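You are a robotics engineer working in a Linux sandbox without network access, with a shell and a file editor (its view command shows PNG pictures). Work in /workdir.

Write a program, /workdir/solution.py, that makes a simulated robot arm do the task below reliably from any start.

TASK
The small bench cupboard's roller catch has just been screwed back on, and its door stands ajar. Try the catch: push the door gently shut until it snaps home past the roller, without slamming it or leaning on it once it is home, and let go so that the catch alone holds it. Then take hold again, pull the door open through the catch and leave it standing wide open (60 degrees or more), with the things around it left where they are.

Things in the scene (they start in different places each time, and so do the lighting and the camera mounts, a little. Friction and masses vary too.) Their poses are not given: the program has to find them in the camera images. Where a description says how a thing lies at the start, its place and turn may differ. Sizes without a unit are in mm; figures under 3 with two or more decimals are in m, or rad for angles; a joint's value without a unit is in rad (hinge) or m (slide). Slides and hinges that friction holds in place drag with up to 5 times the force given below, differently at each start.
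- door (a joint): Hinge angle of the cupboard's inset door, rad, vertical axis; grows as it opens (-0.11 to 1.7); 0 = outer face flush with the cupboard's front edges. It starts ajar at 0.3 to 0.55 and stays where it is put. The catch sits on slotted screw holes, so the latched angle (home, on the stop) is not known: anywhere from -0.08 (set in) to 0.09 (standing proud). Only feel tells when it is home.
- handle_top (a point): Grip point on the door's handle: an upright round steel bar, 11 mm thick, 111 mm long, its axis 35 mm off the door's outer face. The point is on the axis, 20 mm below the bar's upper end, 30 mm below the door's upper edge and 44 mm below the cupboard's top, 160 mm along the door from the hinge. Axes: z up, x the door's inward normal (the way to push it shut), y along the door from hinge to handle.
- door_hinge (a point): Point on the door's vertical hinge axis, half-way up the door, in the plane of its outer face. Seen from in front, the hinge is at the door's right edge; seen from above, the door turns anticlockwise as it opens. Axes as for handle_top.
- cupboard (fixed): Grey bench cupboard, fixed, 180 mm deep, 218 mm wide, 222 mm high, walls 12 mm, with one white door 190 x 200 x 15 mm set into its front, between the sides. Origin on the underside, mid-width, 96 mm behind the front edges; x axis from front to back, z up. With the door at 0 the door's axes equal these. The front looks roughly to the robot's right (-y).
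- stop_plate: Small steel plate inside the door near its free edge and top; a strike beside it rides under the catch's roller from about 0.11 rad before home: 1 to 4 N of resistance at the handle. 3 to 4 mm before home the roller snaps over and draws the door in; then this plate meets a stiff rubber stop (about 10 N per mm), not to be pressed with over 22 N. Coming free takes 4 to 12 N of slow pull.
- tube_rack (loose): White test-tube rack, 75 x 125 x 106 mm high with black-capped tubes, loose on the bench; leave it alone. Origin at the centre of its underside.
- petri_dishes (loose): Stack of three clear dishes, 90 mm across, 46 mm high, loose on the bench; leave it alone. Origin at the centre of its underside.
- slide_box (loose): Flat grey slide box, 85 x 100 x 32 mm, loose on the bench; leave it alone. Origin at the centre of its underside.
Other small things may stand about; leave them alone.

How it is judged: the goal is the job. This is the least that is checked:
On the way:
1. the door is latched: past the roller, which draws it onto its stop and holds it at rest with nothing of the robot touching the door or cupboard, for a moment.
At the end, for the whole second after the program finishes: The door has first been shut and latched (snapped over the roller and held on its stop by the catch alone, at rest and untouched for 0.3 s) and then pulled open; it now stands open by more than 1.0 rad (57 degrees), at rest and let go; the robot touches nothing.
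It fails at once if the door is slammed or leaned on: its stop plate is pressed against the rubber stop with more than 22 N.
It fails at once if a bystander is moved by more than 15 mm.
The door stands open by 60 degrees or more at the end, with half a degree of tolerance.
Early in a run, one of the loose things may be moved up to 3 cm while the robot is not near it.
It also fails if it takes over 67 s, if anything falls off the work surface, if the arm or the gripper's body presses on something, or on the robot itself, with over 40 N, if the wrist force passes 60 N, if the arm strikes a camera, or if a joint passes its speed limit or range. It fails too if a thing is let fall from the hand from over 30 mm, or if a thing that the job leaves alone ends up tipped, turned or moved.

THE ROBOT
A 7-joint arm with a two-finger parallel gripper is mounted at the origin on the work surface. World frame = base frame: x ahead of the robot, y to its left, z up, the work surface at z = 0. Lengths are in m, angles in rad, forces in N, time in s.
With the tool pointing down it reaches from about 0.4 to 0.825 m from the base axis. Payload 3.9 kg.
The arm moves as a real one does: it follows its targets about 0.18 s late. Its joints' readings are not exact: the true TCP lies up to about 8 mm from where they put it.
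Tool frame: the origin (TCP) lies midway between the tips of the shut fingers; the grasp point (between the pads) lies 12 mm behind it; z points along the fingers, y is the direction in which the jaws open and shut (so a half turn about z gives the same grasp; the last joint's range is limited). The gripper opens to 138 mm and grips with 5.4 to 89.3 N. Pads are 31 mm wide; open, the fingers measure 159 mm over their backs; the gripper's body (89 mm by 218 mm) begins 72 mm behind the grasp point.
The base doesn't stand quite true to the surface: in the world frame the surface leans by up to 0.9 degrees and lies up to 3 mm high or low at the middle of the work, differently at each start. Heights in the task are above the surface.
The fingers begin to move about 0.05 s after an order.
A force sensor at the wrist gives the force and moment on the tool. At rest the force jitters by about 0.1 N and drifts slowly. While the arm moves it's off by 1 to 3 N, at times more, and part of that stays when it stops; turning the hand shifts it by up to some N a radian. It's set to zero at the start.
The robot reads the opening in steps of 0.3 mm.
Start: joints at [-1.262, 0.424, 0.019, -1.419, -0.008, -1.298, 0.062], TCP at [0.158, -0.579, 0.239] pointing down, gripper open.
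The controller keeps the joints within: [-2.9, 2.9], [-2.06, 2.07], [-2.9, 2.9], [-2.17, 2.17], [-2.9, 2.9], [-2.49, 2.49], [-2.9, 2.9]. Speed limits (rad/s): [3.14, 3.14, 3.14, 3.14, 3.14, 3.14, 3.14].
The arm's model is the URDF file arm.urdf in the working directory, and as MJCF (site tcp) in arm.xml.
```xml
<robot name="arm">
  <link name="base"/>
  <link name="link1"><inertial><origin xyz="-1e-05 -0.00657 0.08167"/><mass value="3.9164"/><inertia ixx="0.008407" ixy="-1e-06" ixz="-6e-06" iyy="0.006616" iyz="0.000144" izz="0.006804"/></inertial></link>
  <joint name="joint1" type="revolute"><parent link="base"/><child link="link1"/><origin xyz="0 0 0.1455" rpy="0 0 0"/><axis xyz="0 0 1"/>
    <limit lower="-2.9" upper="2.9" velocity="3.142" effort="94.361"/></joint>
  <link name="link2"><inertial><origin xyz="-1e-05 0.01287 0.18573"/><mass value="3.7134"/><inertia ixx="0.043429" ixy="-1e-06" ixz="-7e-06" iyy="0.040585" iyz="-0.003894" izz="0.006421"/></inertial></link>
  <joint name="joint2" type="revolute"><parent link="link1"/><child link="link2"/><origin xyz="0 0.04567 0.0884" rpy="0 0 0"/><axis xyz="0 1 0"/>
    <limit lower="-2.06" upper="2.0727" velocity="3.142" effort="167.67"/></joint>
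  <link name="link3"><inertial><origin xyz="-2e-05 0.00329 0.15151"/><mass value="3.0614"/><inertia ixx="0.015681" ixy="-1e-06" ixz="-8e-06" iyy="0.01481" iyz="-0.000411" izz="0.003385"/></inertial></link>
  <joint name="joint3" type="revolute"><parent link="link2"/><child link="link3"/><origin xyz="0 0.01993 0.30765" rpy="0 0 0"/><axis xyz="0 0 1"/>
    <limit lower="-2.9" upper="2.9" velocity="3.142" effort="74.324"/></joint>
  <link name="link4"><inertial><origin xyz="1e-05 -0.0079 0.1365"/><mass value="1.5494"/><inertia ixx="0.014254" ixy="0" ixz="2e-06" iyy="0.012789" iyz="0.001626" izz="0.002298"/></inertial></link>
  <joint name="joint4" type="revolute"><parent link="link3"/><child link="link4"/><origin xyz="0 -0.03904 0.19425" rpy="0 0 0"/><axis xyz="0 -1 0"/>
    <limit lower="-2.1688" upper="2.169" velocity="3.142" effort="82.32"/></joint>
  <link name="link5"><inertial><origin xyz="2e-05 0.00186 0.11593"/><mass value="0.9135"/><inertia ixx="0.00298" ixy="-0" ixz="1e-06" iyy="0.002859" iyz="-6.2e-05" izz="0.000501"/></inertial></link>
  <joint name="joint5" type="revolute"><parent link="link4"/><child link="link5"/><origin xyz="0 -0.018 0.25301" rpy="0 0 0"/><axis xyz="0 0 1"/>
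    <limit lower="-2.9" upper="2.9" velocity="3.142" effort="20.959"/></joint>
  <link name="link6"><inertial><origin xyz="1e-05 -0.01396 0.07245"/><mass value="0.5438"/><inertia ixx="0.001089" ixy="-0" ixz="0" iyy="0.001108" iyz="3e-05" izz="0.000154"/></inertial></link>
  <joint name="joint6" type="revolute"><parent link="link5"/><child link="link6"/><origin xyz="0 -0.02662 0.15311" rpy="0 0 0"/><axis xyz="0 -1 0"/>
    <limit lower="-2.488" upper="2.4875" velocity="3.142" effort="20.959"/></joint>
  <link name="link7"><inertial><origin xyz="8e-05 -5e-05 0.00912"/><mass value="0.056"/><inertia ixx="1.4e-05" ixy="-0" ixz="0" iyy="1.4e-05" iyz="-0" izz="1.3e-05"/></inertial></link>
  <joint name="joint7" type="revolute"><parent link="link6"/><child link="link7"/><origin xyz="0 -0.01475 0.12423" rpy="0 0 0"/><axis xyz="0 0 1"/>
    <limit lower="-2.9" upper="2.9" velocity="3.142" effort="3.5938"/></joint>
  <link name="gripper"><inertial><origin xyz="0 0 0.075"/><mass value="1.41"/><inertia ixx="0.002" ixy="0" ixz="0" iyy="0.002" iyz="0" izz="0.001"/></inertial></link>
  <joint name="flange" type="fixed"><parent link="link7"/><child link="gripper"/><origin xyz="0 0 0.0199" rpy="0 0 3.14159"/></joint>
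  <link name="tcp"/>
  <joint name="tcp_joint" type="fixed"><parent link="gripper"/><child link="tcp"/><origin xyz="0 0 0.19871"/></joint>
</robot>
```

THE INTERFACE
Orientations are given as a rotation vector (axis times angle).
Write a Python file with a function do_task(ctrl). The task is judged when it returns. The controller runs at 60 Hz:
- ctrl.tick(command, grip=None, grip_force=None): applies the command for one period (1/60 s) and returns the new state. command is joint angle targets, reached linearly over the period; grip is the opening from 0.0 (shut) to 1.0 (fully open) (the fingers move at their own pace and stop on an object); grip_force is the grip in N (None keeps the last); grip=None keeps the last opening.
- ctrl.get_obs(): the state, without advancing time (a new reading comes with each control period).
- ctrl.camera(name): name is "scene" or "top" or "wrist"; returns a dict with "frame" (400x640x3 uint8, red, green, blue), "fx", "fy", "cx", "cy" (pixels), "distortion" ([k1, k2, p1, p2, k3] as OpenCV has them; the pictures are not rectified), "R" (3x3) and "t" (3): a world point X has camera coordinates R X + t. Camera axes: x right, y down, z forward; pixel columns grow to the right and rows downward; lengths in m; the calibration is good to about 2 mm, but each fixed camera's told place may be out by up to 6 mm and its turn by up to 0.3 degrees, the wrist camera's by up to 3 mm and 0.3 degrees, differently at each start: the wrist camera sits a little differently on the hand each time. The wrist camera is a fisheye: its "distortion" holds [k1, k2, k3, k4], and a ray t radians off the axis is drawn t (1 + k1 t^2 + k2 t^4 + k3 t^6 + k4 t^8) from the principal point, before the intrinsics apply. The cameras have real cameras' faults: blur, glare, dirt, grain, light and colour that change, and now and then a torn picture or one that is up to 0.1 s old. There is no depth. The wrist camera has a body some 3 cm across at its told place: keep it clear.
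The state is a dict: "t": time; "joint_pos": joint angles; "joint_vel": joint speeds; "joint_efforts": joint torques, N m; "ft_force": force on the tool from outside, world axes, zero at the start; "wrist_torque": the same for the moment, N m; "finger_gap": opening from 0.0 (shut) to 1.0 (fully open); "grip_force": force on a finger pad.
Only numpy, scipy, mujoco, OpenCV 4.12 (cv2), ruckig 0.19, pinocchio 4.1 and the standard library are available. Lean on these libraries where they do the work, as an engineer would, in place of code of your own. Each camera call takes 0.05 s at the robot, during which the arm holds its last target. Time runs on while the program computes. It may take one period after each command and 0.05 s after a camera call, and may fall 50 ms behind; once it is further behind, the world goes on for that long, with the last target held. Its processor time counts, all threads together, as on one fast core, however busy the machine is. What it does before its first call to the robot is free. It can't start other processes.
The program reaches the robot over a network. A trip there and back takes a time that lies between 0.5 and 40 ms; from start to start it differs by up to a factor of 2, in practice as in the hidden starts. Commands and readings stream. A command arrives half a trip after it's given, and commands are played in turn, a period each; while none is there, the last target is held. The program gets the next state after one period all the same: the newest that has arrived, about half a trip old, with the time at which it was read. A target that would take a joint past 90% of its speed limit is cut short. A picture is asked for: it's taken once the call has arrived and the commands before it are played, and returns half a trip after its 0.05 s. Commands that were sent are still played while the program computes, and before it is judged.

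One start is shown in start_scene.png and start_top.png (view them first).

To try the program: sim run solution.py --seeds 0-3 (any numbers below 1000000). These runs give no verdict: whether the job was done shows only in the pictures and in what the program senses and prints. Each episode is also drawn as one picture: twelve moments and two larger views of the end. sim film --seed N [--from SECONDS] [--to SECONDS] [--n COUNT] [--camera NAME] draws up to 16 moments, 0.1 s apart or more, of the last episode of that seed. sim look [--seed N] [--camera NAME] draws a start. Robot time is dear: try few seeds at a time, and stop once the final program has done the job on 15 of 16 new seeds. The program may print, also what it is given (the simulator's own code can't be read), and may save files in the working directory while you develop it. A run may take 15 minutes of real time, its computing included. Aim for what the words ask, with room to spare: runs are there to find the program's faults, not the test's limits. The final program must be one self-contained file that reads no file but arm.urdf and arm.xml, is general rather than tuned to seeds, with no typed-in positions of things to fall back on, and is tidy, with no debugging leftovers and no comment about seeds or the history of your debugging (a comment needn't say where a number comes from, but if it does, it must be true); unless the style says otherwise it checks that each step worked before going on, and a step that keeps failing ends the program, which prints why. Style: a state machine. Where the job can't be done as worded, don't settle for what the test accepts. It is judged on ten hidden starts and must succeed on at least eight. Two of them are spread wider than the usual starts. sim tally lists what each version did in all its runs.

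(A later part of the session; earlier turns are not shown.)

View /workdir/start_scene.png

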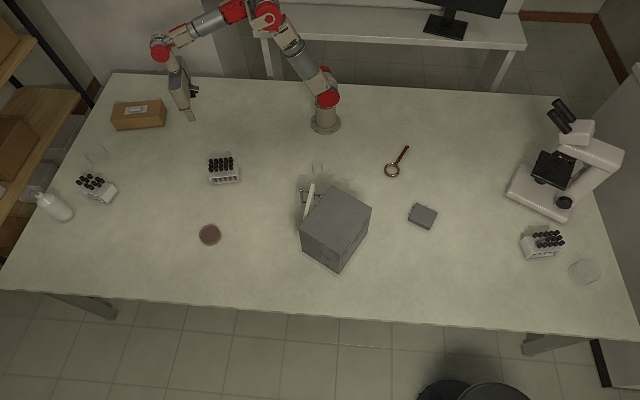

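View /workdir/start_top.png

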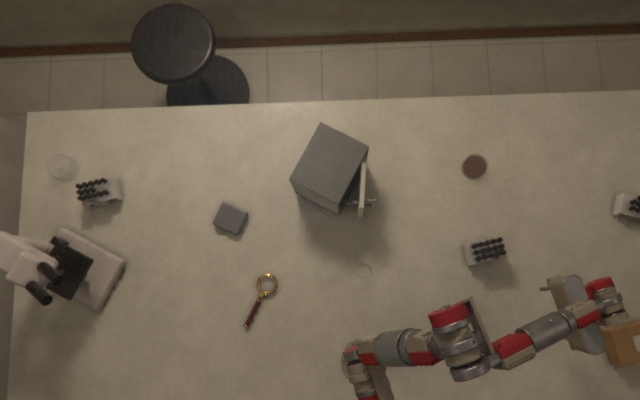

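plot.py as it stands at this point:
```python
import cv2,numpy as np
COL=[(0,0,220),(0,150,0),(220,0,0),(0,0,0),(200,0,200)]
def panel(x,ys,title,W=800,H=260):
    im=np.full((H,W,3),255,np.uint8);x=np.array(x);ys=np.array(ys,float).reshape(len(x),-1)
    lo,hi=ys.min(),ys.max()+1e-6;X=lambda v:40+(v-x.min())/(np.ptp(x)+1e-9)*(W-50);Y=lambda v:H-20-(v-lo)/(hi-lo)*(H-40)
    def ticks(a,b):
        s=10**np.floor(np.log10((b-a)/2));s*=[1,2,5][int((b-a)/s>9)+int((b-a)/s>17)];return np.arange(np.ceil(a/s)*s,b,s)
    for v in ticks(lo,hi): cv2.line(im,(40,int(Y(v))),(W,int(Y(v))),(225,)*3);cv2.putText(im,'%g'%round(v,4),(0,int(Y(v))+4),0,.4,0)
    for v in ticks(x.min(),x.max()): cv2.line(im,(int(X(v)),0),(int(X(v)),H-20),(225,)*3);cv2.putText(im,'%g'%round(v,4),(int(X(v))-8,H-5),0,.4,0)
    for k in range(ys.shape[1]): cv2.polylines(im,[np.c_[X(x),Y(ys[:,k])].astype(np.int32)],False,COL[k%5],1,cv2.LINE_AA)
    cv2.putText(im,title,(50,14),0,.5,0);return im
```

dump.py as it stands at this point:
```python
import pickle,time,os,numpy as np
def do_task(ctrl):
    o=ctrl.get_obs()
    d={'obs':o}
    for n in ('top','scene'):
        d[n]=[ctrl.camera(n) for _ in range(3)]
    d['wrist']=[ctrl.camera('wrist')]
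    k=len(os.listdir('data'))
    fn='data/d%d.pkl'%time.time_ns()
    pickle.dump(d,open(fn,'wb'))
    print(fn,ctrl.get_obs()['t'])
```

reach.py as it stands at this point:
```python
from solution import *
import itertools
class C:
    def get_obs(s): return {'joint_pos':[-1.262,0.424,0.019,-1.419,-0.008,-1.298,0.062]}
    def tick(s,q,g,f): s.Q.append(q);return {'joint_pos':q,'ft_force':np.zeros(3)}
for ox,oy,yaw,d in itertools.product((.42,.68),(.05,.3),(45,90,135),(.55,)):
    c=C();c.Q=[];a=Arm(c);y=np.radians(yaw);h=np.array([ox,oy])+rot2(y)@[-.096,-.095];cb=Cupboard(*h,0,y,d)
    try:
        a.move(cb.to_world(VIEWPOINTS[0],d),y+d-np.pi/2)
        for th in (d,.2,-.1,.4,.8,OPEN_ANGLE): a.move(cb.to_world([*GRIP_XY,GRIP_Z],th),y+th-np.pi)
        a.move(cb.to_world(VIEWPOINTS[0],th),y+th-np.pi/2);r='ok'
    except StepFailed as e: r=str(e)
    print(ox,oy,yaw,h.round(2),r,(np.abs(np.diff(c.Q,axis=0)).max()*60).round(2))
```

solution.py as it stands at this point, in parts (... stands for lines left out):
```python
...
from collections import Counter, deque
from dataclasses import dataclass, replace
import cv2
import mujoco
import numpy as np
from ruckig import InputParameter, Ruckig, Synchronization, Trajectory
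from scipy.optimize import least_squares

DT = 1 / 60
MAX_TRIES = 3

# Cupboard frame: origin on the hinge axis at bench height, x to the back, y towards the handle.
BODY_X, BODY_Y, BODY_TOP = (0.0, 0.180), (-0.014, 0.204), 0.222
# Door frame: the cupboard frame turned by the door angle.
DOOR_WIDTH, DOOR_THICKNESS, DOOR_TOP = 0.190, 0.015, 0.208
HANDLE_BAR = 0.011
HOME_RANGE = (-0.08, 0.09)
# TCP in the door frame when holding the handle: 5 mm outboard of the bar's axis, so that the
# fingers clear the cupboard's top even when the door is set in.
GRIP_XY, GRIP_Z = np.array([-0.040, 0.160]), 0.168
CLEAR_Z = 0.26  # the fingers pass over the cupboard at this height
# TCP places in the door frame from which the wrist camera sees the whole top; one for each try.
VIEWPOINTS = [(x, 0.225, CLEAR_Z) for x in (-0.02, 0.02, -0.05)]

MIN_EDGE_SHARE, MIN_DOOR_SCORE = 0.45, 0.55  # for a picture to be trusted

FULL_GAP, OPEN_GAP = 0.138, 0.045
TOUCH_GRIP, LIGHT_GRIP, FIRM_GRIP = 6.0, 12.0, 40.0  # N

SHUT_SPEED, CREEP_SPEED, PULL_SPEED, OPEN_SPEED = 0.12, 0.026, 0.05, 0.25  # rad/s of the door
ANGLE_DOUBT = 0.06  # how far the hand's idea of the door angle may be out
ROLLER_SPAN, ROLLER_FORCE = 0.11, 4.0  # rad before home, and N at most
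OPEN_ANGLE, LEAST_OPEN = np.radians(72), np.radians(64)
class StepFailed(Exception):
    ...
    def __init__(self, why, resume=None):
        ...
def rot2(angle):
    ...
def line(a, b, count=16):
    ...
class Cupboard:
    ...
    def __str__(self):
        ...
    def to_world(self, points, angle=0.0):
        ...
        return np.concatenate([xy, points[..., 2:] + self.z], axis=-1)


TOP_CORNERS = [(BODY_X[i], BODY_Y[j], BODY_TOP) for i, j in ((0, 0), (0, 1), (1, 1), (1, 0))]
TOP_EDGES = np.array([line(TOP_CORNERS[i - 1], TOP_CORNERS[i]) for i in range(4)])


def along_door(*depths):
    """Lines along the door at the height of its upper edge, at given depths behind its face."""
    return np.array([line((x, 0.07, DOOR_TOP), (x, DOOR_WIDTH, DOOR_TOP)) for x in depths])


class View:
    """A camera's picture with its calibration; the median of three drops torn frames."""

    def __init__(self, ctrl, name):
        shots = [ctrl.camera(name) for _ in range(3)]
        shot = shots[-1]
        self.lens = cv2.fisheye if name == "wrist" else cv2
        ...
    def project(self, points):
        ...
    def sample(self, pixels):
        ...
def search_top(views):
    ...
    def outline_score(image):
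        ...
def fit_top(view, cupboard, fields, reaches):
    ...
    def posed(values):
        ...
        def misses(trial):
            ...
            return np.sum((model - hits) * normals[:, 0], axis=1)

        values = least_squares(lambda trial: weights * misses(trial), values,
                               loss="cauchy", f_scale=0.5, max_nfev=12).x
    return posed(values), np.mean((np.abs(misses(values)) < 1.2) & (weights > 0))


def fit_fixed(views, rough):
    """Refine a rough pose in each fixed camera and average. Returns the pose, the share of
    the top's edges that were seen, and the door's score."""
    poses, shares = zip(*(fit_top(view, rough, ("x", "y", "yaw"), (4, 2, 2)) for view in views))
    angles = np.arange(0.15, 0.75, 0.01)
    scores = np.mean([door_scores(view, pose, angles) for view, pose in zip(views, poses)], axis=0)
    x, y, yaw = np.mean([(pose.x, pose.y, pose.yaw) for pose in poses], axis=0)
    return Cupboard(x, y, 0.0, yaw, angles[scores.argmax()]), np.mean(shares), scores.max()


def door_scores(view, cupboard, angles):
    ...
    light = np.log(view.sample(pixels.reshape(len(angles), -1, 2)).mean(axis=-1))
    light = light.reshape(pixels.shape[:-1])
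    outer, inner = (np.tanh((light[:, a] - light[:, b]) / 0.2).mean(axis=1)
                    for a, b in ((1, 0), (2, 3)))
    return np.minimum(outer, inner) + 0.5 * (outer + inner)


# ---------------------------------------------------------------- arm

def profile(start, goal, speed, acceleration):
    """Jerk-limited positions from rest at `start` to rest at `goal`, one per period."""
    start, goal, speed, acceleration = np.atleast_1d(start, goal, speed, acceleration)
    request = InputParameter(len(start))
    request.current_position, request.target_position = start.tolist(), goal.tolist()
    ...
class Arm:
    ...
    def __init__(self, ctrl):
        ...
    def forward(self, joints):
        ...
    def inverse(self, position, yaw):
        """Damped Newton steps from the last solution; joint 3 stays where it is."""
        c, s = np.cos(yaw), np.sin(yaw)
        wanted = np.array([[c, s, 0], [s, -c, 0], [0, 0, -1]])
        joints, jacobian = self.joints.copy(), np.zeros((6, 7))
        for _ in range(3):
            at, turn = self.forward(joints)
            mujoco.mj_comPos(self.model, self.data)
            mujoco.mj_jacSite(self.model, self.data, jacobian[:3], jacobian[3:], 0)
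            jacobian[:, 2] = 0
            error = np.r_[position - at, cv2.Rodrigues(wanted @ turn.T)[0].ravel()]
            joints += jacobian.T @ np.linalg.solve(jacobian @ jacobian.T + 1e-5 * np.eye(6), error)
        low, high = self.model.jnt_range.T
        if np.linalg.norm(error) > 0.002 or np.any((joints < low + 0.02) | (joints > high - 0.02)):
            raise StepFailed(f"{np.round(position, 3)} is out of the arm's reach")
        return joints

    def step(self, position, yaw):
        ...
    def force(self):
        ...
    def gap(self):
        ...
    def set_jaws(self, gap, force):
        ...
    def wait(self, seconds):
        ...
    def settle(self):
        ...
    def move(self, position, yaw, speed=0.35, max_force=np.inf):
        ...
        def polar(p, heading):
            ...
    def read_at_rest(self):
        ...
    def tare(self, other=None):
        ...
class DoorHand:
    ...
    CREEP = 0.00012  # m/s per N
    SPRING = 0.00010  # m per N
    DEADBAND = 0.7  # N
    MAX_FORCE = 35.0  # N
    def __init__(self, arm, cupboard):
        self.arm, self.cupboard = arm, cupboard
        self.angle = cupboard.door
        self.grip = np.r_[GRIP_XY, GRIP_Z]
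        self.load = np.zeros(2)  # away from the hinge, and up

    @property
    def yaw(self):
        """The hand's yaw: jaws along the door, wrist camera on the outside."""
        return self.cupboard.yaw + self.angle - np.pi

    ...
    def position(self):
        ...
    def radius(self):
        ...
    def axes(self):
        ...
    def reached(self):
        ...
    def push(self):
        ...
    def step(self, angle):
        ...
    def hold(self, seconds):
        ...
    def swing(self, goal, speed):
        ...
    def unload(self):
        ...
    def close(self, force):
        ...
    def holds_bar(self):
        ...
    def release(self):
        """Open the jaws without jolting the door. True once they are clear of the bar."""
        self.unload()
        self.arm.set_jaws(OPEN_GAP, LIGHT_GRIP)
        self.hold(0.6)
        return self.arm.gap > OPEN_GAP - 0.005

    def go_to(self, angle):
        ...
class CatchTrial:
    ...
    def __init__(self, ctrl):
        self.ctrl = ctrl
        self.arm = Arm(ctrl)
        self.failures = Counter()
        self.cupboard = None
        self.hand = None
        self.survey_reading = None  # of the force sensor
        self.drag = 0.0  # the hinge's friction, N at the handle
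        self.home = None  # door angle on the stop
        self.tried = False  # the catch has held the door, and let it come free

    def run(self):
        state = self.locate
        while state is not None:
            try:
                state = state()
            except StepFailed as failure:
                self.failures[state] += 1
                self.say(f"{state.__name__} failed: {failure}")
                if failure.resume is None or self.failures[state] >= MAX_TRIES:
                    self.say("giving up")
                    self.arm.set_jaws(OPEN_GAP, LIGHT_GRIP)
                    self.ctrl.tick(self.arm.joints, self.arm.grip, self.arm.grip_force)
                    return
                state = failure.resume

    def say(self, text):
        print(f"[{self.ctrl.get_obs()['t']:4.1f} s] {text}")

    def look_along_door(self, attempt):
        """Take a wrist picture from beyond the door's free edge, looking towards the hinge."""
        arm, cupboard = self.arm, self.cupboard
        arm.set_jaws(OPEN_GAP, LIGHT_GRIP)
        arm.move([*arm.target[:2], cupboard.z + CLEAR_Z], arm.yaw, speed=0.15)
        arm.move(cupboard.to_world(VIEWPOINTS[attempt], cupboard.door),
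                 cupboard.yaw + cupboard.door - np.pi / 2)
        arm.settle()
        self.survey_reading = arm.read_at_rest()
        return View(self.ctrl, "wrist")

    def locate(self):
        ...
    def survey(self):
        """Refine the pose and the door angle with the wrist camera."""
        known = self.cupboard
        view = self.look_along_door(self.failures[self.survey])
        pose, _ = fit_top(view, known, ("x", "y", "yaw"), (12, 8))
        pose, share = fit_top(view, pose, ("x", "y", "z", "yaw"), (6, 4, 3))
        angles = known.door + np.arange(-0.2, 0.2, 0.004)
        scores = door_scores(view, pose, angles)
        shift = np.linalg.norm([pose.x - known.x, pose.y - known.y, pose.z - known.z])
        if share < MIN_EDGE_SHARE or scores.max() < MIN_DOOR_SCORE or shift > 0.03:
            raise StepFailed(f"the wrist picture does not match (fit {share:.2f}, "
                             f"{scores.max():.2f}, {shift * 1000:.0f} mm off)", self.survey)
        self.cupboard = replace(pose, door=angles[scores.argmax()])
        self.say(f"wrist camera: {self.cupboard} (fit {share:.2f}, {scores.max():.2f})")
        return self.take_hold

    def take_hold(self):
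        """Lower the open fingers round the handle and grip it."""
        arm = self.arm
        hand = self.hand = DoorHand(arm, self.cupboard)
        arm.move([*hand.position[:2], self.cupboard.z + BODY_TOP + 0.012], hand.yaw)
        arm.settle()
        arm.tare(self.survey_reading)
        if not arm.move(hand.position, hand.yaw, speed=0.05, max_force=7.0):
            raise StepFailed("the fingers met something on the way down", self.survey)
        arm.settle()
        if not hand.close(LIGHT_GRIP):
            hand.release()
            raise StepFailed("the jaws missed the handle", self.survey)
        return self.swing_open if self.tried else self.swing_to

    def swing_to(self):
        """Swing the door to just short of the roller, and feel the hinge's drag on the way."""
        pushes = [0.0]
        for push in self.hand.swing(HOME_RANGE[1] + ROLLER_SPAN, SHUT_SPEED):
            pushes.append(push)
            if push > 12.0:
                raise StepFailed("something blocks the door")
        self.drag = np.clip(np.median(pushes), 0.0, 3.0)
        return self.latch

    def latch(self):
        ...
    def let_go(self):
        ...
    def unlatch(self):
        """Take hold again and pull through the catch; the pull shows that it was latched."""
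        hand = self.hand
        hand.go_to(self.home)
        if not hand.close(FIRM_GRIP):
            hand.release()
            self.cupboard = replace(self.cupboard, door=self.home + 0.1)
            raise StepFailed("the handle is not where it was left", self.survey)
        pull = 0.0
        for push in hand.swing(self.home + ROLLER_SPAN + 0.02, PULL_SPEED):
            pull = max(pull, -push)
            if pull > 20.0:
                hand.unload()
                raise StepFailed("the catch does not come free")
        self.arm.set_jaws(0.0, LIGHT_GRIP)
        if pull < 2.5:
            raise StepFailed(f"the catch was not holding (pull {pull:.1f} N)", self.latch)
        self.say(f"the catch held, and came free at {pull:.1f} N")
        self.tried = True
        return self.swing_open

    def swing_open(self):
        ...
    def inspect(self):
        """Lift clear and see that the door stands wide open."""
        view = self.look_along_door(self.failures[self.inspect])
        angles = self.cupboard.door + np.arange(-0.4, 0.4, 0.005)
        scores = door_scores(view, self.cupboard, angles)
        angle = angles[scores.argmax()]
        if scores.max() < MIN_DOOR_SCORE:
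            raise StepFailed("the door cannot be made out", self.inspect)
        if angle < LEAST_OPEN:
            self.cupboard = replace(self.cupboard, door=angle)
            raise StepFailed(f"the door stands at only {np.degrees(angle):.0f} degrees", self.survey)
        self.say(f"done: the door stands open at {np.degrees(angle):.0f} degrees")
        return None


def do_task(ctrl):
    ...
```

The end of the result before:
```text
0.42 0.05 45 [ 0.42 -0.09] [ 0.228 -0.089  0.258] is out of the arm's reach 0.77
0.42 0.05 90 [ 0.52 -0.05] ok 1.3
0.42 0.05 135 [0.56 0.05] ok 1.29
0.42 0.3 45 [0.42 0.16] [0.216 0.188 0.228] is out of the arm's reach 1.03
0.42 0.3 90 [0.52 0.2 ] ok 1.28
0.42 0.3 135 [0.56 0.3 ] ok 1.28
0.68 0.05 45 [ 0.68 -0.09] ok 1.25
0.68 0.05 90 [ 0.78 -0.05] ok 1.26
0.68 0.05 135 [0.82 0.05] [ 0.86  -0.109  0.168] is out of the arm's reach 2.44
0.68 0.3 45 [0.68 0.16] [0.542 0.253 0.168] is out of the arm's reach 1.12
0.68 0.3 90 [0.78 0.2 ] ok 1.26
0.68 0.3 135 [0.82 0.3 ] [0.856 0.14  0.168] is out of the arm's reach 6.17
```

```bash
cd /workdir; cat > edit.py <<'E'
s=open('solution.py').read()
def rep(a,b):
    global s
    assert a in s,a
    s=s.replace(a,b)
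rep('''# away from the hinge, and up
''','''# away from the hinge, and up
        # Of the two equal grasps, take the one that keeps the last joint nearer mid-range.
        bearing = np.arctan2(self.position[1], self.position[0])
        self.half_turn = -np.pi if cupboard.yaw + OPEN_ANGLE / 2 - bearing > np.pi / 2 else 0.0
''')
rep('''jaws along the door, wrist camera on the outside."""
        return self.cupboard.yaw + self.angle - np.pi''','''jaws along the door."""
        return self.cupboard.yaw + self.angle + self.half_turn''')
rep('''        if np.linalg.norm(error) > 0.002 or np.any((joints < low + 0.02) | (joints > high - 0.02)):
''','''        if (np.linalg.norm(error) > 0.002 or np.any((joints < low + 0.02) | (joints > high - 0.02))
                or np.abs(joints - self.joints).max() > MAX_JOINT_SPEED * DT):
''')
rep("MAX_TRIES = 3\n","MAX_TRIES = 3\nMAX_JOINT_SPEED = 2.5  # rad/s\n")
open('solution.py','w').write(s)
E
python edit.py; sed -i 's/y+th-np.pi)$/y+th+DoorHand(a,cb).half_turn)/' reach.py; python reach.py; sim run solution.py --seeds 100-105
```

```text
0.42 0.05 45 [ 0.42 -0.09] [ 0.228 -0.089  0.258] is out of the arm's reach 0.77
0.42 0.05 90 [ 0.52 -0.05] ok 1.3
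0.42 0.05 135 [0.56 0.05] ok 1.29
0.42 0.3 45 [0.42 0.16] [0.216 0.188 0.228] is out of the arm's reach 1.37
0.42 0.3 90 [0.52 0.2 ] ok 1.28
0.42 0.3 135 [0.56 0.3 ] ok 1.28
0.68 0.05 45 [ 0.68 -0.09] ok 1.25
0.68 0.05 90 [ 0.78 -0.05] ok 1.26
0.68 0.05 135 [0.82 0.05] [ 0.86  -0.109  0.168] is out of the arm's reach 2.44
0.68 0.3 45 [0.68 0.16] ok 1.28
0.68 0.3 90 [0.78 0.2 ] ok 1.26
0.68 0.3 135 [0.82 0.3 ] [0.854 0.14  0.168] is out of the arm's reach 2.06
seed 100: ran (48.53 s, 0.43 s of it while the program computed)
  peaks (forces smoothed over 0.04 s; joint_speed as a share of its limit): {'wrist_N': 11.39, 'joint_speed': 0.41}
  printed:
    [ 0.8 s] fixed cameras: hinge at (0.687, -0.059, 0.000), yaw 1.290, door 0.540 (fit 0.82, 1.12)
    [ 5.2 s] wrist camera: hinge at (0.688, -0.063, -0.003), yaw 1.283, door 0.536 (fit 0.84, 1.77)
    [27.1 s] home at -0.088 rad with a push of 3.3 N (drag 1.1 N, snap felt)
    [35.8 s] the catch held, and came free at 6.5 N
    [47.2 s] done: the door stands open at 72 degrees
seed 101: ran (14.11 s, 0.55 s of it while the program computed)
  peaks (forces smoothed over 0.04 s; joint_speed as a share of its limit): {'wrist_N': 2.34, 'joint_speed': 0.25}
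  printed:
    [ 0.9 s] fixed cameras: hinge at (0.651, 0.047, 0.000), yaw 1.504, door 0.400 (fit 0.93, 1.10)
    [ 6.0 s] survey failed: the wrist picture does not match (fit 0.83, 0.28, 5 mm off)
    [ 9.3 s] survey failed: the wrist picture does not match (fit 0.80, 0.23, 7 mm off)
    [12.8 s] survey failed: the wrist picture does not match (fit 0.78, 0.06, 6 mm off)
    [12.8 s] giving up
seed 102: ran (45.58 s, 0.47 s of it while the program computed)
  peaks (forces smoothed over 0.04 s; joint_speed as a share of its limit): {'wrist_N': 18.46, 'joint_speed': 0.41}
  printed:
    [ 0.8 s] fixed cameras: hinge at (0.658, -0.015, 0.000), yaw 0.952, door 0.520 (fit 0.95, 1.27)
    [ 5.3 s] wrist camera: hinge at (0.653, -0.028, -0.002), yaw 0.924, door 0.524 (fit 0.69, 0.92)
    [24.3 s] home at -0.037 rad with a push of 2.9 N (drag 0.9 N, snap felt)
    [32.8 s] the catch held, and came free at 6.6 N
    [44.3 s] done: the door stands open at 71 degrees
seed 103: ran (45.66 s, 0.39 s of it while the program computed)
  peaks (forces smoothed over 0.04 s; joint_speed as a share of its limit): {'wrist_N': 10.77, 'joint_speed': 0.41}
  printed:
    [ 0.8 s] fixed cameras: hinge at (0.660, -0.045, 0.000), yaw 1.215, door 0.350 (fit 0.84, 1.55)
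    [ 5.0 s] wrist camera: hinge at (0.658, -0.056, -0.002), yaw 1.211, door 0.350 (fit 0.81, 1.80)
    [24.4 s] home at -0.066 rad with a push of 3.1 N (drag 0.9 N, snap felt)
    [33.0 s] the catch held, and came free at 6.5 N
    [44.4 s] done: the door stands open at 71 degrees
seed 104: ran (51.8 s, 0.65 s of it while the program computed)
  peaks (forces smoothed over 0.04 s; joint_speed as a share of its limit): {'wrist_N': 19.32, 'joint_speed': 0.41}
  printed:
    [ 1.0 s] fixed cameras: hinge at (0.695, 0.057, 0.000), yaw 1.252, door 0.400 (fit 0.87, 0.99)
    [ 5.5 s] wrist camera: hinge at (0.698, 0.047, 0.001), yaw 1.255, door 0.328 (fit 0.69, 0.56)
    [23.1 s] home at -0.041 rad with a push of 3.5 N (drag 0.7 N, snap felt)
    [33.4 s] the catch held, and came free at 6.5 N
    [44.6 s] inspect failed: the door cannot be made out
    [47.1 s] inspect failed: the door cannot be made out
    [50.5 s] inspect failed: the door cannot be made out
    [50.5 s] giving up
seed 105: ran (45.05 s, 0.52 s of it while the program computed)
  peaks (forces smoothed over 0.04 s; joint_speed as a share of its limit): {'wrist_N': 13.02, 'joint_speed': 0.41}
  printed:
    [ 0.9 s] fixed cameras: hinge at (0.670, 0.165, 0.000), yaw 1.606, door 0.410 (fit 0.90, 1.63)
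    [ 5.5 s] wrist camera: hinge at (0.672, 0.152, 0.002), yaw 1.611, door 0.402 (fit 0.92, 1.82)
    [22.2 s] home at 0.008 rad with a push of 2.5 N (drag 0.5 N, snap felt)
    [32.6 s] the catch held, and came free at 6.5 N
    [43.7 s] done: the door stands open at 72 degrees
seed 100 drawn, picture: /workdir/pics/film_28_100.png
seed 101 drawn, picture: /workdir/pics/film_28_101.png
seed 102 drawn, picture: /workdir/pics/film_28_102.png
seed 103 drawn, picture: /workdir/pics/film_28_103.png
seed 104 drawn, picture: /workdir/pics/film_28_104.png
seed 105 drawn, picture: /workdir/pics/film_28_105.png
6 run
```

```bash
cd /workdir; mv data/r*.pkl old; cat solution.py wrap.txt > dev.py; sim run dev.py --seeds 101,104 | grep -v peaks; cat > t7.py <<'E'
import pickle,sys
from solution import *
class C:
    def __init__(s,p): s.p=iter(p)
    def camera(s,n): return next(s.p)[1]
rows=[]
for f in sys.argv[1:]:
    P=pickle.load(open(f,'rb'))[1];c=C(P);V=[View(c,n) for n in('top','scene')]
    for k in range(len(P)//3-2):
        im=View(c,'wrist').image[40:250,160:400,::-1];rows.append(cv2.resize(im*255/np.percentile(im,99.5),None,fx=1.66,fy=1.66).clip(0,255).astype(np.uint8))
    while len(rows)%4: rows.append(rows[0]*0)
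cv2.imwrite('m.png',np.vstack([np.hstack(rows[i:i+4]) for i in range(0,len(rows),4)]))
E
python t7.py data/r*.pkl
```

View /workdir/m.png

```text
seed 101: ran (14.11 s, 0.55 s of it while the program computed)
  printed:
    [ 0.9 s] fixed cameras: hinge at (0.651, 0.047, 0.000), yaw 1.504, door 0.400 (fit 0.93, 1.10)
    [ 6.0 s] survey failed: the wrist picture does not match (fit 0.83, 0.28, 5 mm off)
    [ 9.3 s] survey failed: the wrist picture does not match (fit 0.80, 0.23, 7 mm off)
    [12.8 s] survey failed: the wrist picture does not match (fit 0.78, 0.06, 6 mm off)
    [12.8 s] giving up
    data/r650_150.pkl
seed 104: ran (51.93 s, 0.78 s of it while the program computed)
  printed:
    [ 1.0 s] fixed cameras: hinge at (0.695, 0.057, 0.000), yaw 1.252, door 0.400 (fit 0.87, 0.99)
    [ 5.5 s] wrist camera: hinge at (0.698, 0.047, 0.001), yaw 1.255, door 0.328 (fit 0.69, 0.56)
    [23.1 s] home at -0.041 rad with a push of 3.5 N (drag 0.7 N, snap felt)
    [33.4 s] the catch held, and came free at 6.5 N
    [44.6 s] inspect failed: the door cannot be made out
    [47.1 s] inspect failed: the door cannot be made out
    [50.5 s] inspect failed: the door cannot be made out
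    [50.5 s] giving up
    data/r698_125.pkl
seed 101 drawn, picture: /workdir/pics/film_30_101.png
seed 104 drawn, picture: /workdir/pics/film_30_104.png
2 run
```

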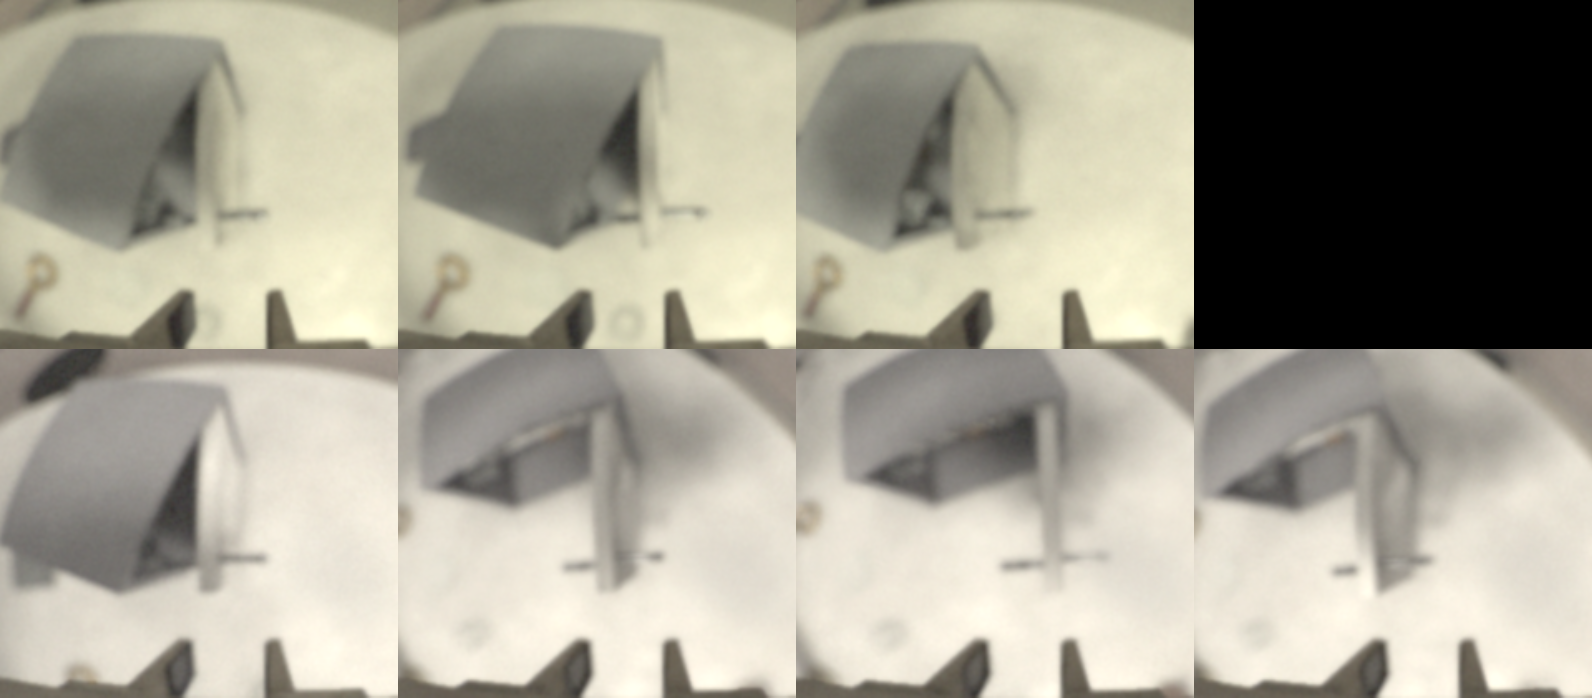

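```bash
cd /workdir; cat > t8.py <<'E'
import pickle,sys,glob
from solution import *
from plot import panel
class C:
    def __init__(s,p): s.p=iter(p)
    def camera(s,n): return next(s.p)[1]
def edge_scores(view,cb,angles,sat=0.05):
    m=0.003
    lines=along_door(-m,m,DOOR_THICKNESS-m,DOOR_THICKNESS+m)
    px=view.project(np.array([cb.to_world(lines,a) for a in angles]))
    L=np.log(view.sample(px.reshape(len(angles),-1,2))).reshape(len(angles),4,4,4,3).mean(3)
    st=np.linalg.norm(np.diff(L,axis=1),axis=-1)/3**.5
    st=(st/(st+sat)).mean(-1)
    return np.minimum(st[:,0],st[:,2])+.5*(st[:,0]+st[:,2])-st[:,1]
P=[]
for f in sorted(glob.glob('old/r*.pkl')+glob.glob('data/r*.pkl')):
    pics=pickle.load(open(f,'rb'))[1];c=C(pics);V=[View(c,n) for n in('top','scene')]
    known=fit_fixed(V,search_top(V)[0])[0]
    for k in range(len(pics)//3-2):
        v=View(c,'wrist')
        if k==0 or '650_150' in f:
            pose,_=fit_top(v,known,("x","y","yaw"),(12,8));pose,sh=fit_top(v,pose,("x","y","z","yaw"),(6,4,3));mid=known.door
        else: mid=OPEN_ANGLE
        an=np.arange(-.25,.25,.004);s=door_scores(v,pose,an+mid);e=edge_scores(v,pose,an+mid)
        P.append(panel(an,np.c_[s/2,e],f'{f[-12:-4]} {mid:.2f} {an[s.argmax()]:.3f} {an[e.argmax()]:.3f}',320,190))
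while len(P)%5: P.append(P[0]*0)
cv2.imwrite('m.png',np.vstack([np.hstack(P[i:i+5]) for i in range(0,len(P),5)]))
E
python t8.py
```

View /workdir/m.png

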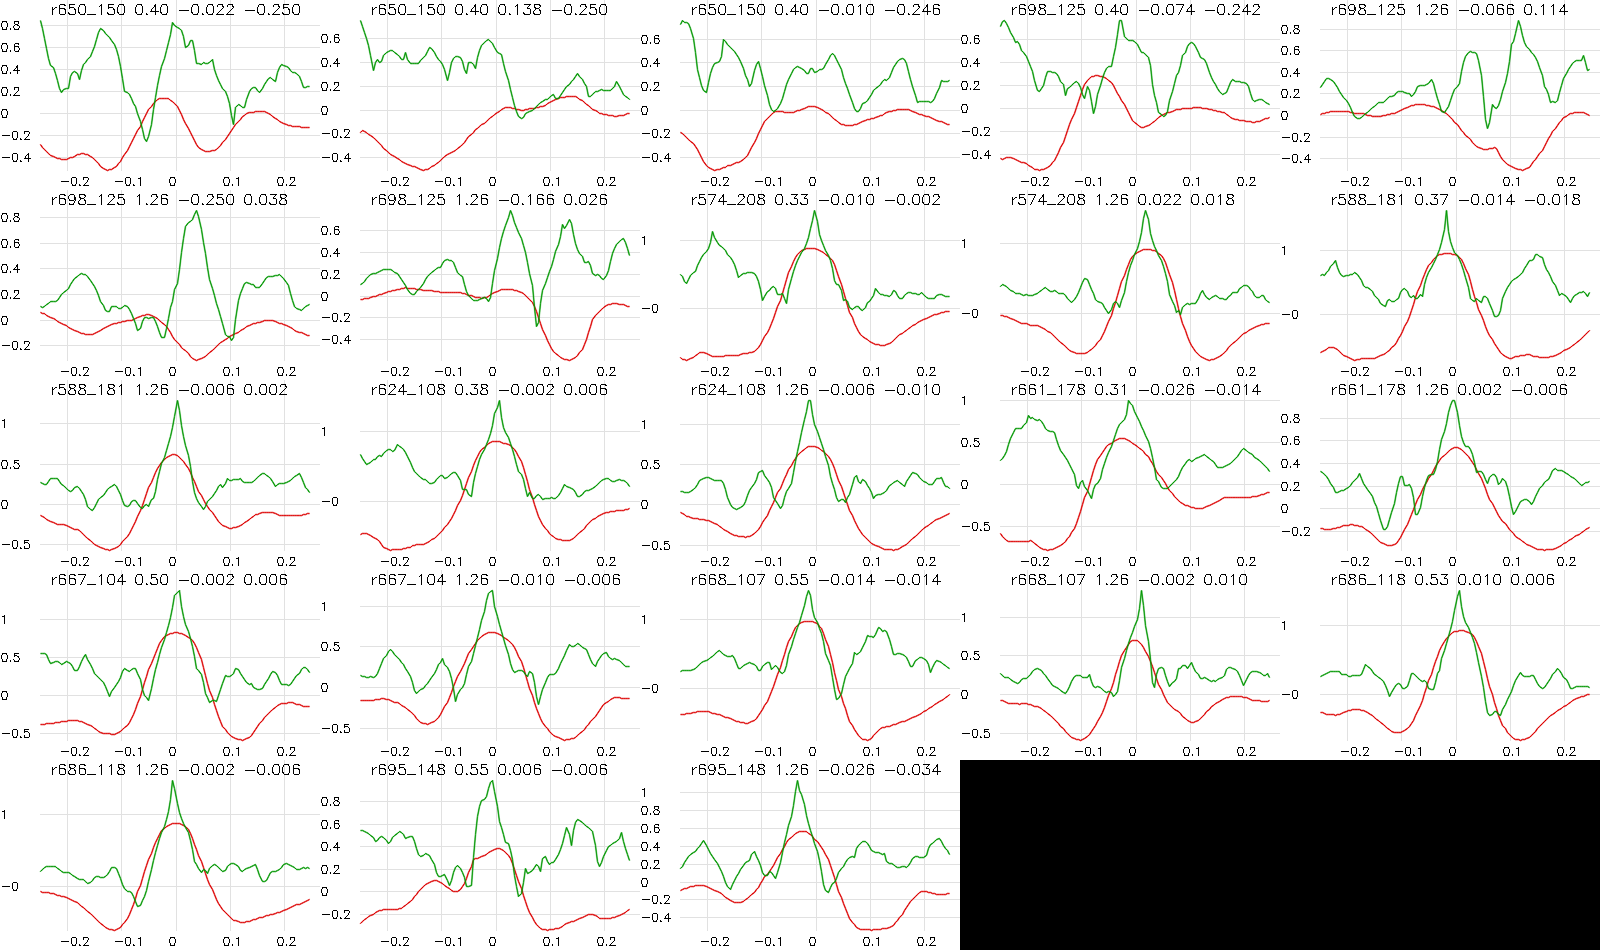

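```bash
cd /workdir; sim run dump.py --seeds 200-223 >/dev/null; cat > t9.py <<'E'
import pickle,sys,glob
from solution import *
from plot import panel
exec(open('t8.py').read().split('P=[]')[0].split('from plot import panel')[1])
P=[];I=[]
for f in sorted(glob.glob('data/d*.pkl')+glob.glob('data/r*.pkl')):
    d=pickle.load(open(f,'rb'));pics=d[1] if isinstance(d,tuple) else [(0,x) for x in d['top']+d['scene']]
    c=C(pics);V=[View(c,n) for n in('top','scene')]
    R=search_top(V);fits=[fit_fixed(V,r) for r in R];i=int(np.argmax([x[1]+.3*x[2] for x in fits]));known=fits[i][0]
    print(i,known,[(round(float(x[1]),2),round(float(x[2]),2)) for x in fits])
    po=[fit_top(v,R[i],("x","y","yaw"),(4,2,2))[0] for v in V];an=np.arange(.15,.75,.005)
    s=[door_scores(v,p,an) for v,p in zip(V,po)];e=[edge_scores(v,p,an) for v,p in zip(V,po)]
    pn=panel(an,np.c_[s[0]/2,s[1]/2,e[0],e[1]],f'{an[sum(s).argmax()]:.3f} {an[sum(e).argmax()]:.3f}',240,170)
    v=V[0];o=(v.project(po[0].to_world([[.03,.1,.2]]))[0]-[53,56]).astype(int);im=v.image[o[1]:o[1]+113,o[0]:o[0]+107,::-1];im=cv2.resize(im*255/im.max(),(160,170)).clip(0,255).astype(np.uint8)
    for q in np.r_[v.project(po[0].to_world(TOP_EDGES[:,::3])).reshape(-1,2),v.project(po[0].to_world(along_door(.0075)[:,::3],known.door)).reshape(-1,2)]: cv2.circle(im,tuple(((q-o+.5)*1.5).astype(int)),1,(0,0,255),-1)
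    P.append(np.hstack([im,pn]))
while len(P)%4: P.append(P[0]*0)
cv2.imwrite('m.png',np.vstack([np.hstack(P[i:i+4]) for i in range(0,len(P),4)]))
E
python t9.py
```

View /workdir/m.png

```text
0 hinge at (0.694, 0.058, 0.000), yaw 1.371, door 0.320 [(0.86, 1.21), (0.41, 0.02)]
0 hinge at (0.599, 0.206, 0.000), yaw 1.825, door 0.330 [(0.92, 1.76), (0.66, 0.02)]
0 hinge at (0.636, 0.026, 0.000), yaw 1.476, door 0.350 [(0.83, 1.3), (0.52, 0.03)]
0 hinge at (0.666, 0.085, 0.000), yaw 1.285, door 0.430 [(0.84, 1.21), (0.65, -0.01)]
0 hinge at (0.639, 0.223, 0.000), yaw 1.608, door 0.430 [(0.91, 1.42), (0.53, -0.03)]
0 hinge at (0.619, 0.046, 0.000), yaw 1.028, door 0.410 [(0.77, 1.62), (0.59, 0.07)]
0 hinge at (0.626, 0.126, 0.000), yaw 1.747, door 0.500 [(0.84, 1.43), (0.67, -0.01)]
0 hinge at (0.669, 0.012, 0.000), yaw 1.352, door 0.290 [(0.78, 0.95), (0.7, 0.06)]
0 hinge at (0.590, 0.097, 0.000), yaw 1.307, door 0.480 [(0.86, 0.31), (0.59, 0.08)]
0 hinge at (0.641, 0.009, 0.000), yaw 1.265, door 0.510 [(0.86, 1.05), (0.61, -0.01)]
0 hinge at (0.611, -0.027, 0.000), yaw 1.342, door 0.470 [(0.89, 1.19), (0.66, 0.01)]
0 hinge at (0.634, 0.127, 0.000), yaw 1.971, door 0.480 [(0.92, 1.6), (0.66, 0.02)]
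0 hinge at (0.667, -0.036, 0.000), yaw 1.373, door 0.420 [(0.95, 1.59), (0.63, 0.09)]
0 hinge at (0.689, 0.116, 0.000), yaw 1.629, door 0.380 [(0.9, 1.26), (0.54, -0.0)]
0 hinge at (0.634, -0.036, 0.000), yaw 1.602, door 0.350 [(0.94, 0.75), (0.55, -0.06)]
0 hinge at (0.639, -0.026, 0.000), yaw 1.711, door 0.540 [(0.95, 1.58), (0.53, 0.04)]
0 hinge at (0.702, 0.066, 0.000), yaw 1.684, door 0.330 [(0.93, 1.75), (0.51, -0.05)]
0 hinge at (0.675, 0.223, 0.000), yaw 1.693, door 0.500 [(0.8, 1.28), (0.48, 0.13)]
0 hinge at (0.713, -0.007, 0.000), yaw 1.458, door 0.340 [(0.92, 1.01), (0.4, 0.07)]
0 hinge at (0.649, 0.069, 0.000), yaw 1.452, door 0.330 [(0.92, 1.72), (0.46, 0.01)]
0 hinge at (0.645, -0.097, 0.000), yaw 1.182, door 0.290 [(0.81, 1.53), (0.58, 0.06)]
0 hinge at (0.689, -0.083, 0.000), yaw 1.258, door 0.510 [(0.91, 1.19), (0.66, -0.01)]
0 hinge at (0.553, 0.146, 0.000), yaw 1.881, door 0.490 [(0.92, 1.4), (0.66, 0.03)]
0 hinge at (0.582, 0.172, 0.000), yaw 1.773, door 0.500 [(0.92, 1.73), (0.62, 0.05)]
0 hinge at (0.651, 0.047, 0.000), yaw 1.504, door 0.400 [(0.93, 1.1), (0.48, -0.03)]
0 hinge at (0.695, 0.057, 0.000), yaw 1.252, door 0.400 [(0.87, 0.99), (0.65, 0.0)]
```

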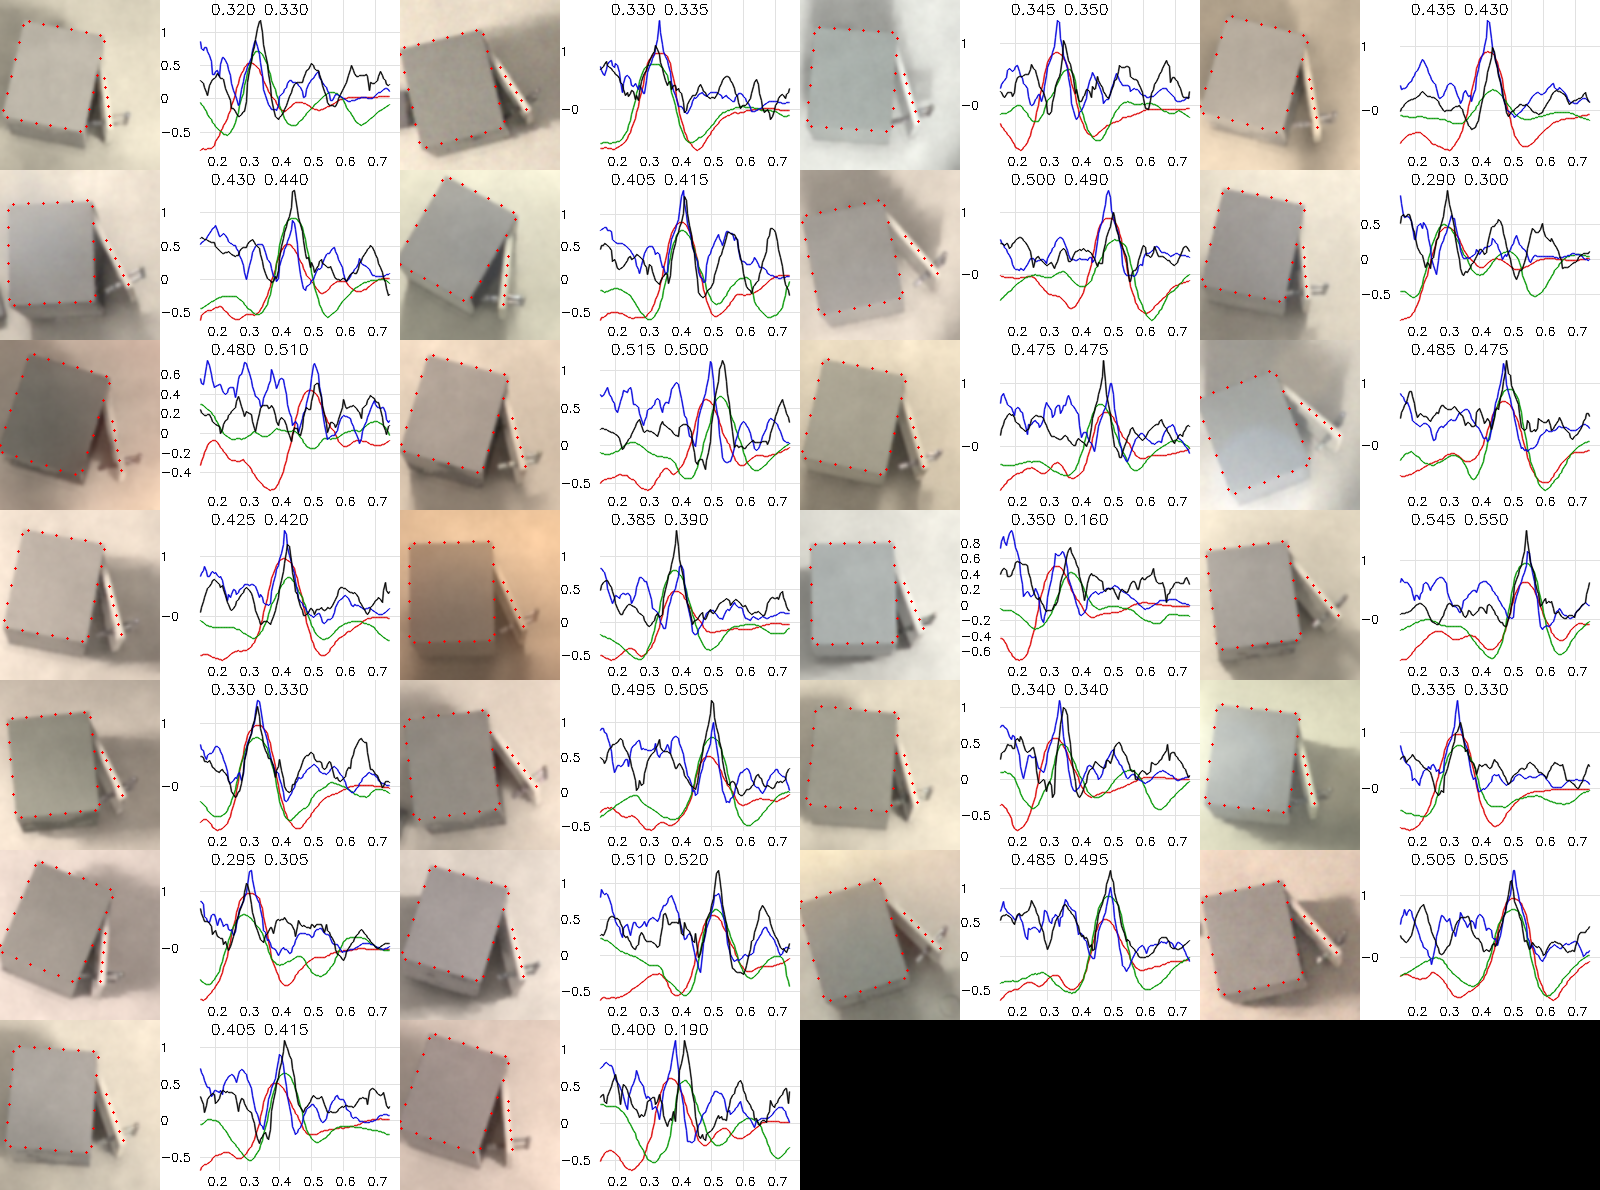

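```bash
cd /workdir; cat > edit.py <<'E'
s=open('solution.py').read()
def rep(a,b):
    global s
    assert a in s,a
    s=s.replace(a,b)
a=s.index('def along_door');b=s.index('class View')
s=s[:a].rstrip()+'''
# Four lines along the door's upper edge: 3 mm to either side of its outer and its inner face.
DOOR_LINES = np.array([line((x, 0.07, DOOR_TOP), (x, DOOR_WIDTH, DOOR_TOP))
                       for x in (-0.003, 0.003, DOOR_THICKNESS - 0.003, DOOR_THICKNESS + 0.003)])


'''+s[b:]
a=s.index('def fit_fixed');b=s.index('# ---------------------------------------------------------------- arm')
s=s[:a]+'''def door_cues(view, cupboard, angles):
    """For each door angle: how well the door's upper edge shows as a strip with two sharp
    borders, and as a bright one. In the hand's shadow only the first holds."""
    pixels = view.project(np.array([cupboard.to_world(DOOR_LINES, angle) for angle in angles]))
    light = np.log(view.sample(pixels.reshape(len(angles), -1, 2)))
    light = light.reshape(len(angles), len(DOOR_LINES), -1, 4, 3).mean(axis=3)
    steps = np.diff(light, axis=1)

    def both(a, b):
        return np.minimum(a, b) + (a + b) / 2

    size = np.sqrt(np.mean(steps ** 2, axis=-1))
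    outer, middle, inner = np.mean(size / (size + 0.05), axis=-1).T
    rise, _, fall = np.mean(np.tanh(steps.mean(axis=-1) / 0.2), axis=-1).T
    return both(outer, inner) - middle, both(rise, -fall) / 2


def fit_fixed(views, rough):
    """Refine a rough pose in each fixed camera and average. Returns the pose, the share of
    the top's edges that were seen, and the door's score."""
    poses, shares = zip(*(fit_top(view, rough, ("x", "y", "yaw"), (4, 2, 2)) for view in views))
    angles = np.arange(AJAR_RANGE[0] - 0.08, AJAR_RANGE[1] + 0.12, 0.005)
    scores = np.mean([sum(door_cues(view, pose, angles)) for view, pose in zip(views, poses)], axis=0)
    x, y, yaw = np.mean([(pose.x, pose.y, pose.yaw) for pose in poses], axis=0)
    return Cupboard(x, y, 0.0, yaw, angles[scores.argmax()]), np.mean(shares), scores.max()


def fit_door(view, cupboard, doubt):
    """The door angle in a wrist picture, within about `doubt` of the known one, and its score."""
    offsets = np.arange(-2 * doubt, 2 * doubt, 0.004)
    borders, _ = door_cues(view, cupboard, cupboard.door + offsets)
    best = np.argmax(borders - 0.3 * (offsets / doubt) ** 2)
    return cupboard.door + offsets[best], borders[best]


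'''+s[b:]
rep("HOME_RANGE = (-0.08, 0.09)","HOME_RANGE, AJAR_RANGE = (-0.08, 0.09), (0.3, 0.55)")
rep("(-0.02, 0.02, -0.05)","(0.01, -0.02, 0.04)")
rep("0.45, 0.55  #","0.45, 0.45  #")
a=s.index("        angles = known.door + np.arange(-0.2");b=s.index("        return self.take_hold")
s=s[:a]+'''        angle, score = fit_door(view, pose, ANGLE_DOUBT)
        shift = np.linalg.norm([pose.x - known.x, pose.y - known.y, pose.z - known.z])
        if share < MIN_EDGE_SHARE or score < MIN_DOOR_SCORE or shift > 0.035:
            raise StepFailed(f"the wrist picture does not match (fit {share:.2f}, {score:.2f}, "
                             f"{shift * 1000:.0f} mm off)", self.survey)
        self.cupboard = replace(pose, door=angle)
        self.say(f"wrist camera: {self.cupboard} (fit {share:.2f}, {score:.2f})")
'''+s[b:]
rep('''on the way down", self.survey)''','''on the way down", self.stand_back)''')
rep('''missed the handle", self.survey)''','''missed the handle", self.stand_back)''')
rep('''    def swing_to(self):''','''    def stand_back(self):
        """Lift clear and move out of the fixed cameras' way, to look afresh."""
        self.lift()
        position, yaw = self.start
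        self.arm.move([*position[:2], CLEAR_Z], yaw)
        self.arm.settle()
        return self.locate

    def swing_to(self):''')
rep('''    def look_along_door(''','''    def lift(self):
        arm = self.arm
        arm.set_jaws(OPEN_GAP, LIGHT_GRIP)
        arm.move([*arm.target[:2], self.cupboard.z + CLEAR_Z], arm.yaw, speed=0.15)

    def look_along_door(''')
rep('''        arm.set_jaws(OPEN_GAP, LIGHT_GRIP)
        arm.move([*arm.target[:2], cupboard.z + CLEAR_Z], arm.yaw, speed=0.15)
''','''        self.lift()
''')
rep("        self.failures = Counter()\n","        self.start = self.arm.target, self.arm.yaw\n        self.failures = Counter()\n")
rep('''            self.cupboard = replace(self.cupboard, door=self.home + 0.1)
            raise StepFailed("the handle is not where it was left", self.survey)''','''            raise StepFailed("the jaws missed the handle", self.unlatch)''')
a=s.index("        angles = self.cupboard.door + np.arange(-0.4");b=s.index('            raise StepFailed("the door cannot')
s=s[:a]+'''        angle, score = fit_door(view, self.cupboard, 3 * ANGLE_DOUBT)
        if score < MIN_DOOR_SCORE:
'''+s[b:]
rep('''            raise StepFailed(f"the door stands at only {np.degrees(angle):.0f} degrees", self.survey)''','''            raise StepFailed(f"the door is at only {np.degrees(angle):.0f} degrees", self.take_hold)''')
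open('solution.py','w').write(s)
E
python edit.py; cat > t10.py <<'E'
import pickle,glob
from solution import *
class C:
    def __init__(s,p): s.p=iter(p)
    def camera(s,n): return next(s.p)[1]
for f in sorted(glob.glob('data/d*.pkl')+glob.glob('data/r*.pkl')+glob.glob('old/r*.pkl')):
    d=pickle.load(open(f,'rb'));pics=d[1] if isinstance(d,tuple) else [(0,x) for x in d['top']+d['scene']]
    c=C(pics);V=[View(c,n) for n in('top','scene')]
    fits=[fit_fixed(V,r) for r in search_top(V)];i=int(np.argmax([x[1]+.3*x[2] for x in fits]));known=fits[i][0]
    out=f'{f[-11:-4]} {i} {known.door:.3f} '+' '.join('(%.2f %.2f)'%x[1:] for x in fits)
    for k in range(len(pics)//3-2):
        v=View(c,'wrist')
        if k==0 or '650_150' in f:
            pose,_=fit_top(v,known,("x","y","yaw"),(12,8));pose,sh=fit_top(v,pose,("x","y","z","yaw"),(6,4,3));out+=' | w %.3f %.2f'%fit_door(v,pose,ANGLE_DOUBT)
        else: out+=' | end %.3f %.2f'%fit_door(v,replace(pose,door=OPEN_ANGLE),3*ANGLE_DOUBT)
    print(out)
E
python t10.py
```

```text
8993709 0 0.330 (0.86 1.47) (0.41 0.07)
9578107 0 0.335 (0.92 2.13) (0.66 0.21)
5688039 0 0.350 (0.83 1.51) (0.52 0.10)
3396382 0 0.430 (0.84 1.59) (0.65 0.10)
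2892511 0 0.440 (0.91 1.77) (0.53 0.12)
0657746 0 0.415 (0.77 1.96) (0.59 0.13)
7797565 0 0.495 (0.84 1.67) (0.67 0.19)
7719895 0 0.300 (0.78 1.14) (0.70 0.10)
0601974 0 0.510 (0.86 0.73) (0.59 0.19)
2025577 0 0.500 (0.86 1.08) (0.61 0.12)
3599825 0 0.475 (0.89 1.50) (0.66 0.13)
8246546 0 0.485 (0.92 1.94) (0.66 0.20)
8445683 0 0.420 (0.95 2.03) (0.63 0.18)
5026645 0 0.390 (0.90 1.57) (0.54 0.18)
7020054 0 0.355 (0.94 0.90) (0.55 0.31)
2207046 0 0.550 (0.95 1.99) (0.53 0.23)
7445344 0 0.330 (0.93 2.19) (0.51 0.34)
7289562 0 0.505 (0.80 1.71) (0.48 0.45)
8418725 0 0.340 (0.92 1.35) (0.40 0.19)
3415207 0 0.330 (0.92 2.13) (0.46 0.08)
0799560 0 0.305 (0.81 1.92) (0.58 0.19)
2918558 0 0.520 (0.91 1.56) (0.66 0.19)
5955181 0 0.495 (0.92 1.76) (0.66 0.19)
4144760 0 0.505 (0.92 2.08) (0.62 0.31)
650_150 0 0.410 (0.93 1.34) (0.48 0.18) | w 0.394 0.83 | w 0.390 0.58 | w 0.430 0.48
698_125 0 0.400 (0.87 1.09) (0.65 0.21) | w 0.372 0.76 | end 1.373 0.86 | end 1.293 0.85 | end 1.285 0.79
574_208 0 0.330 (0.81 2.12) (0.64 0.16) | w 0.326 1.37 | end 1.277 1.46
588_181 0 0.370 (0.94 2.31) (0.67 0.22) | w 0.350 1.51 | end 1.261 1.30
624_108 0 0.390 (0.88 1.93) (0.66 0.21) | w 0.386 1.44 | end 1.245 1.36
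661_178 0 0.315 (0.81 1.84) (0.69 0.19) | w 0.299 0.98 | end 1.253 0.98
667_104 0 0.510 (0.94 1.73) (0.68 0.20) | w 0.506 1.39 | end 1.249 1.24
668_107 0 0.570 (0.91 1.89) (0.55 0.23) | w 0.538 1.52 | end 1.269 1.34
686_118 0 0.525 (0.93 2.12) (0.67 0.18) | w 0.533 1.46 | end 1.253 1.49
695_148 0 0.550 (0.83 2.09) (0.45 0.11) | w 0.542 0.98 | end 1.221 1.11
```

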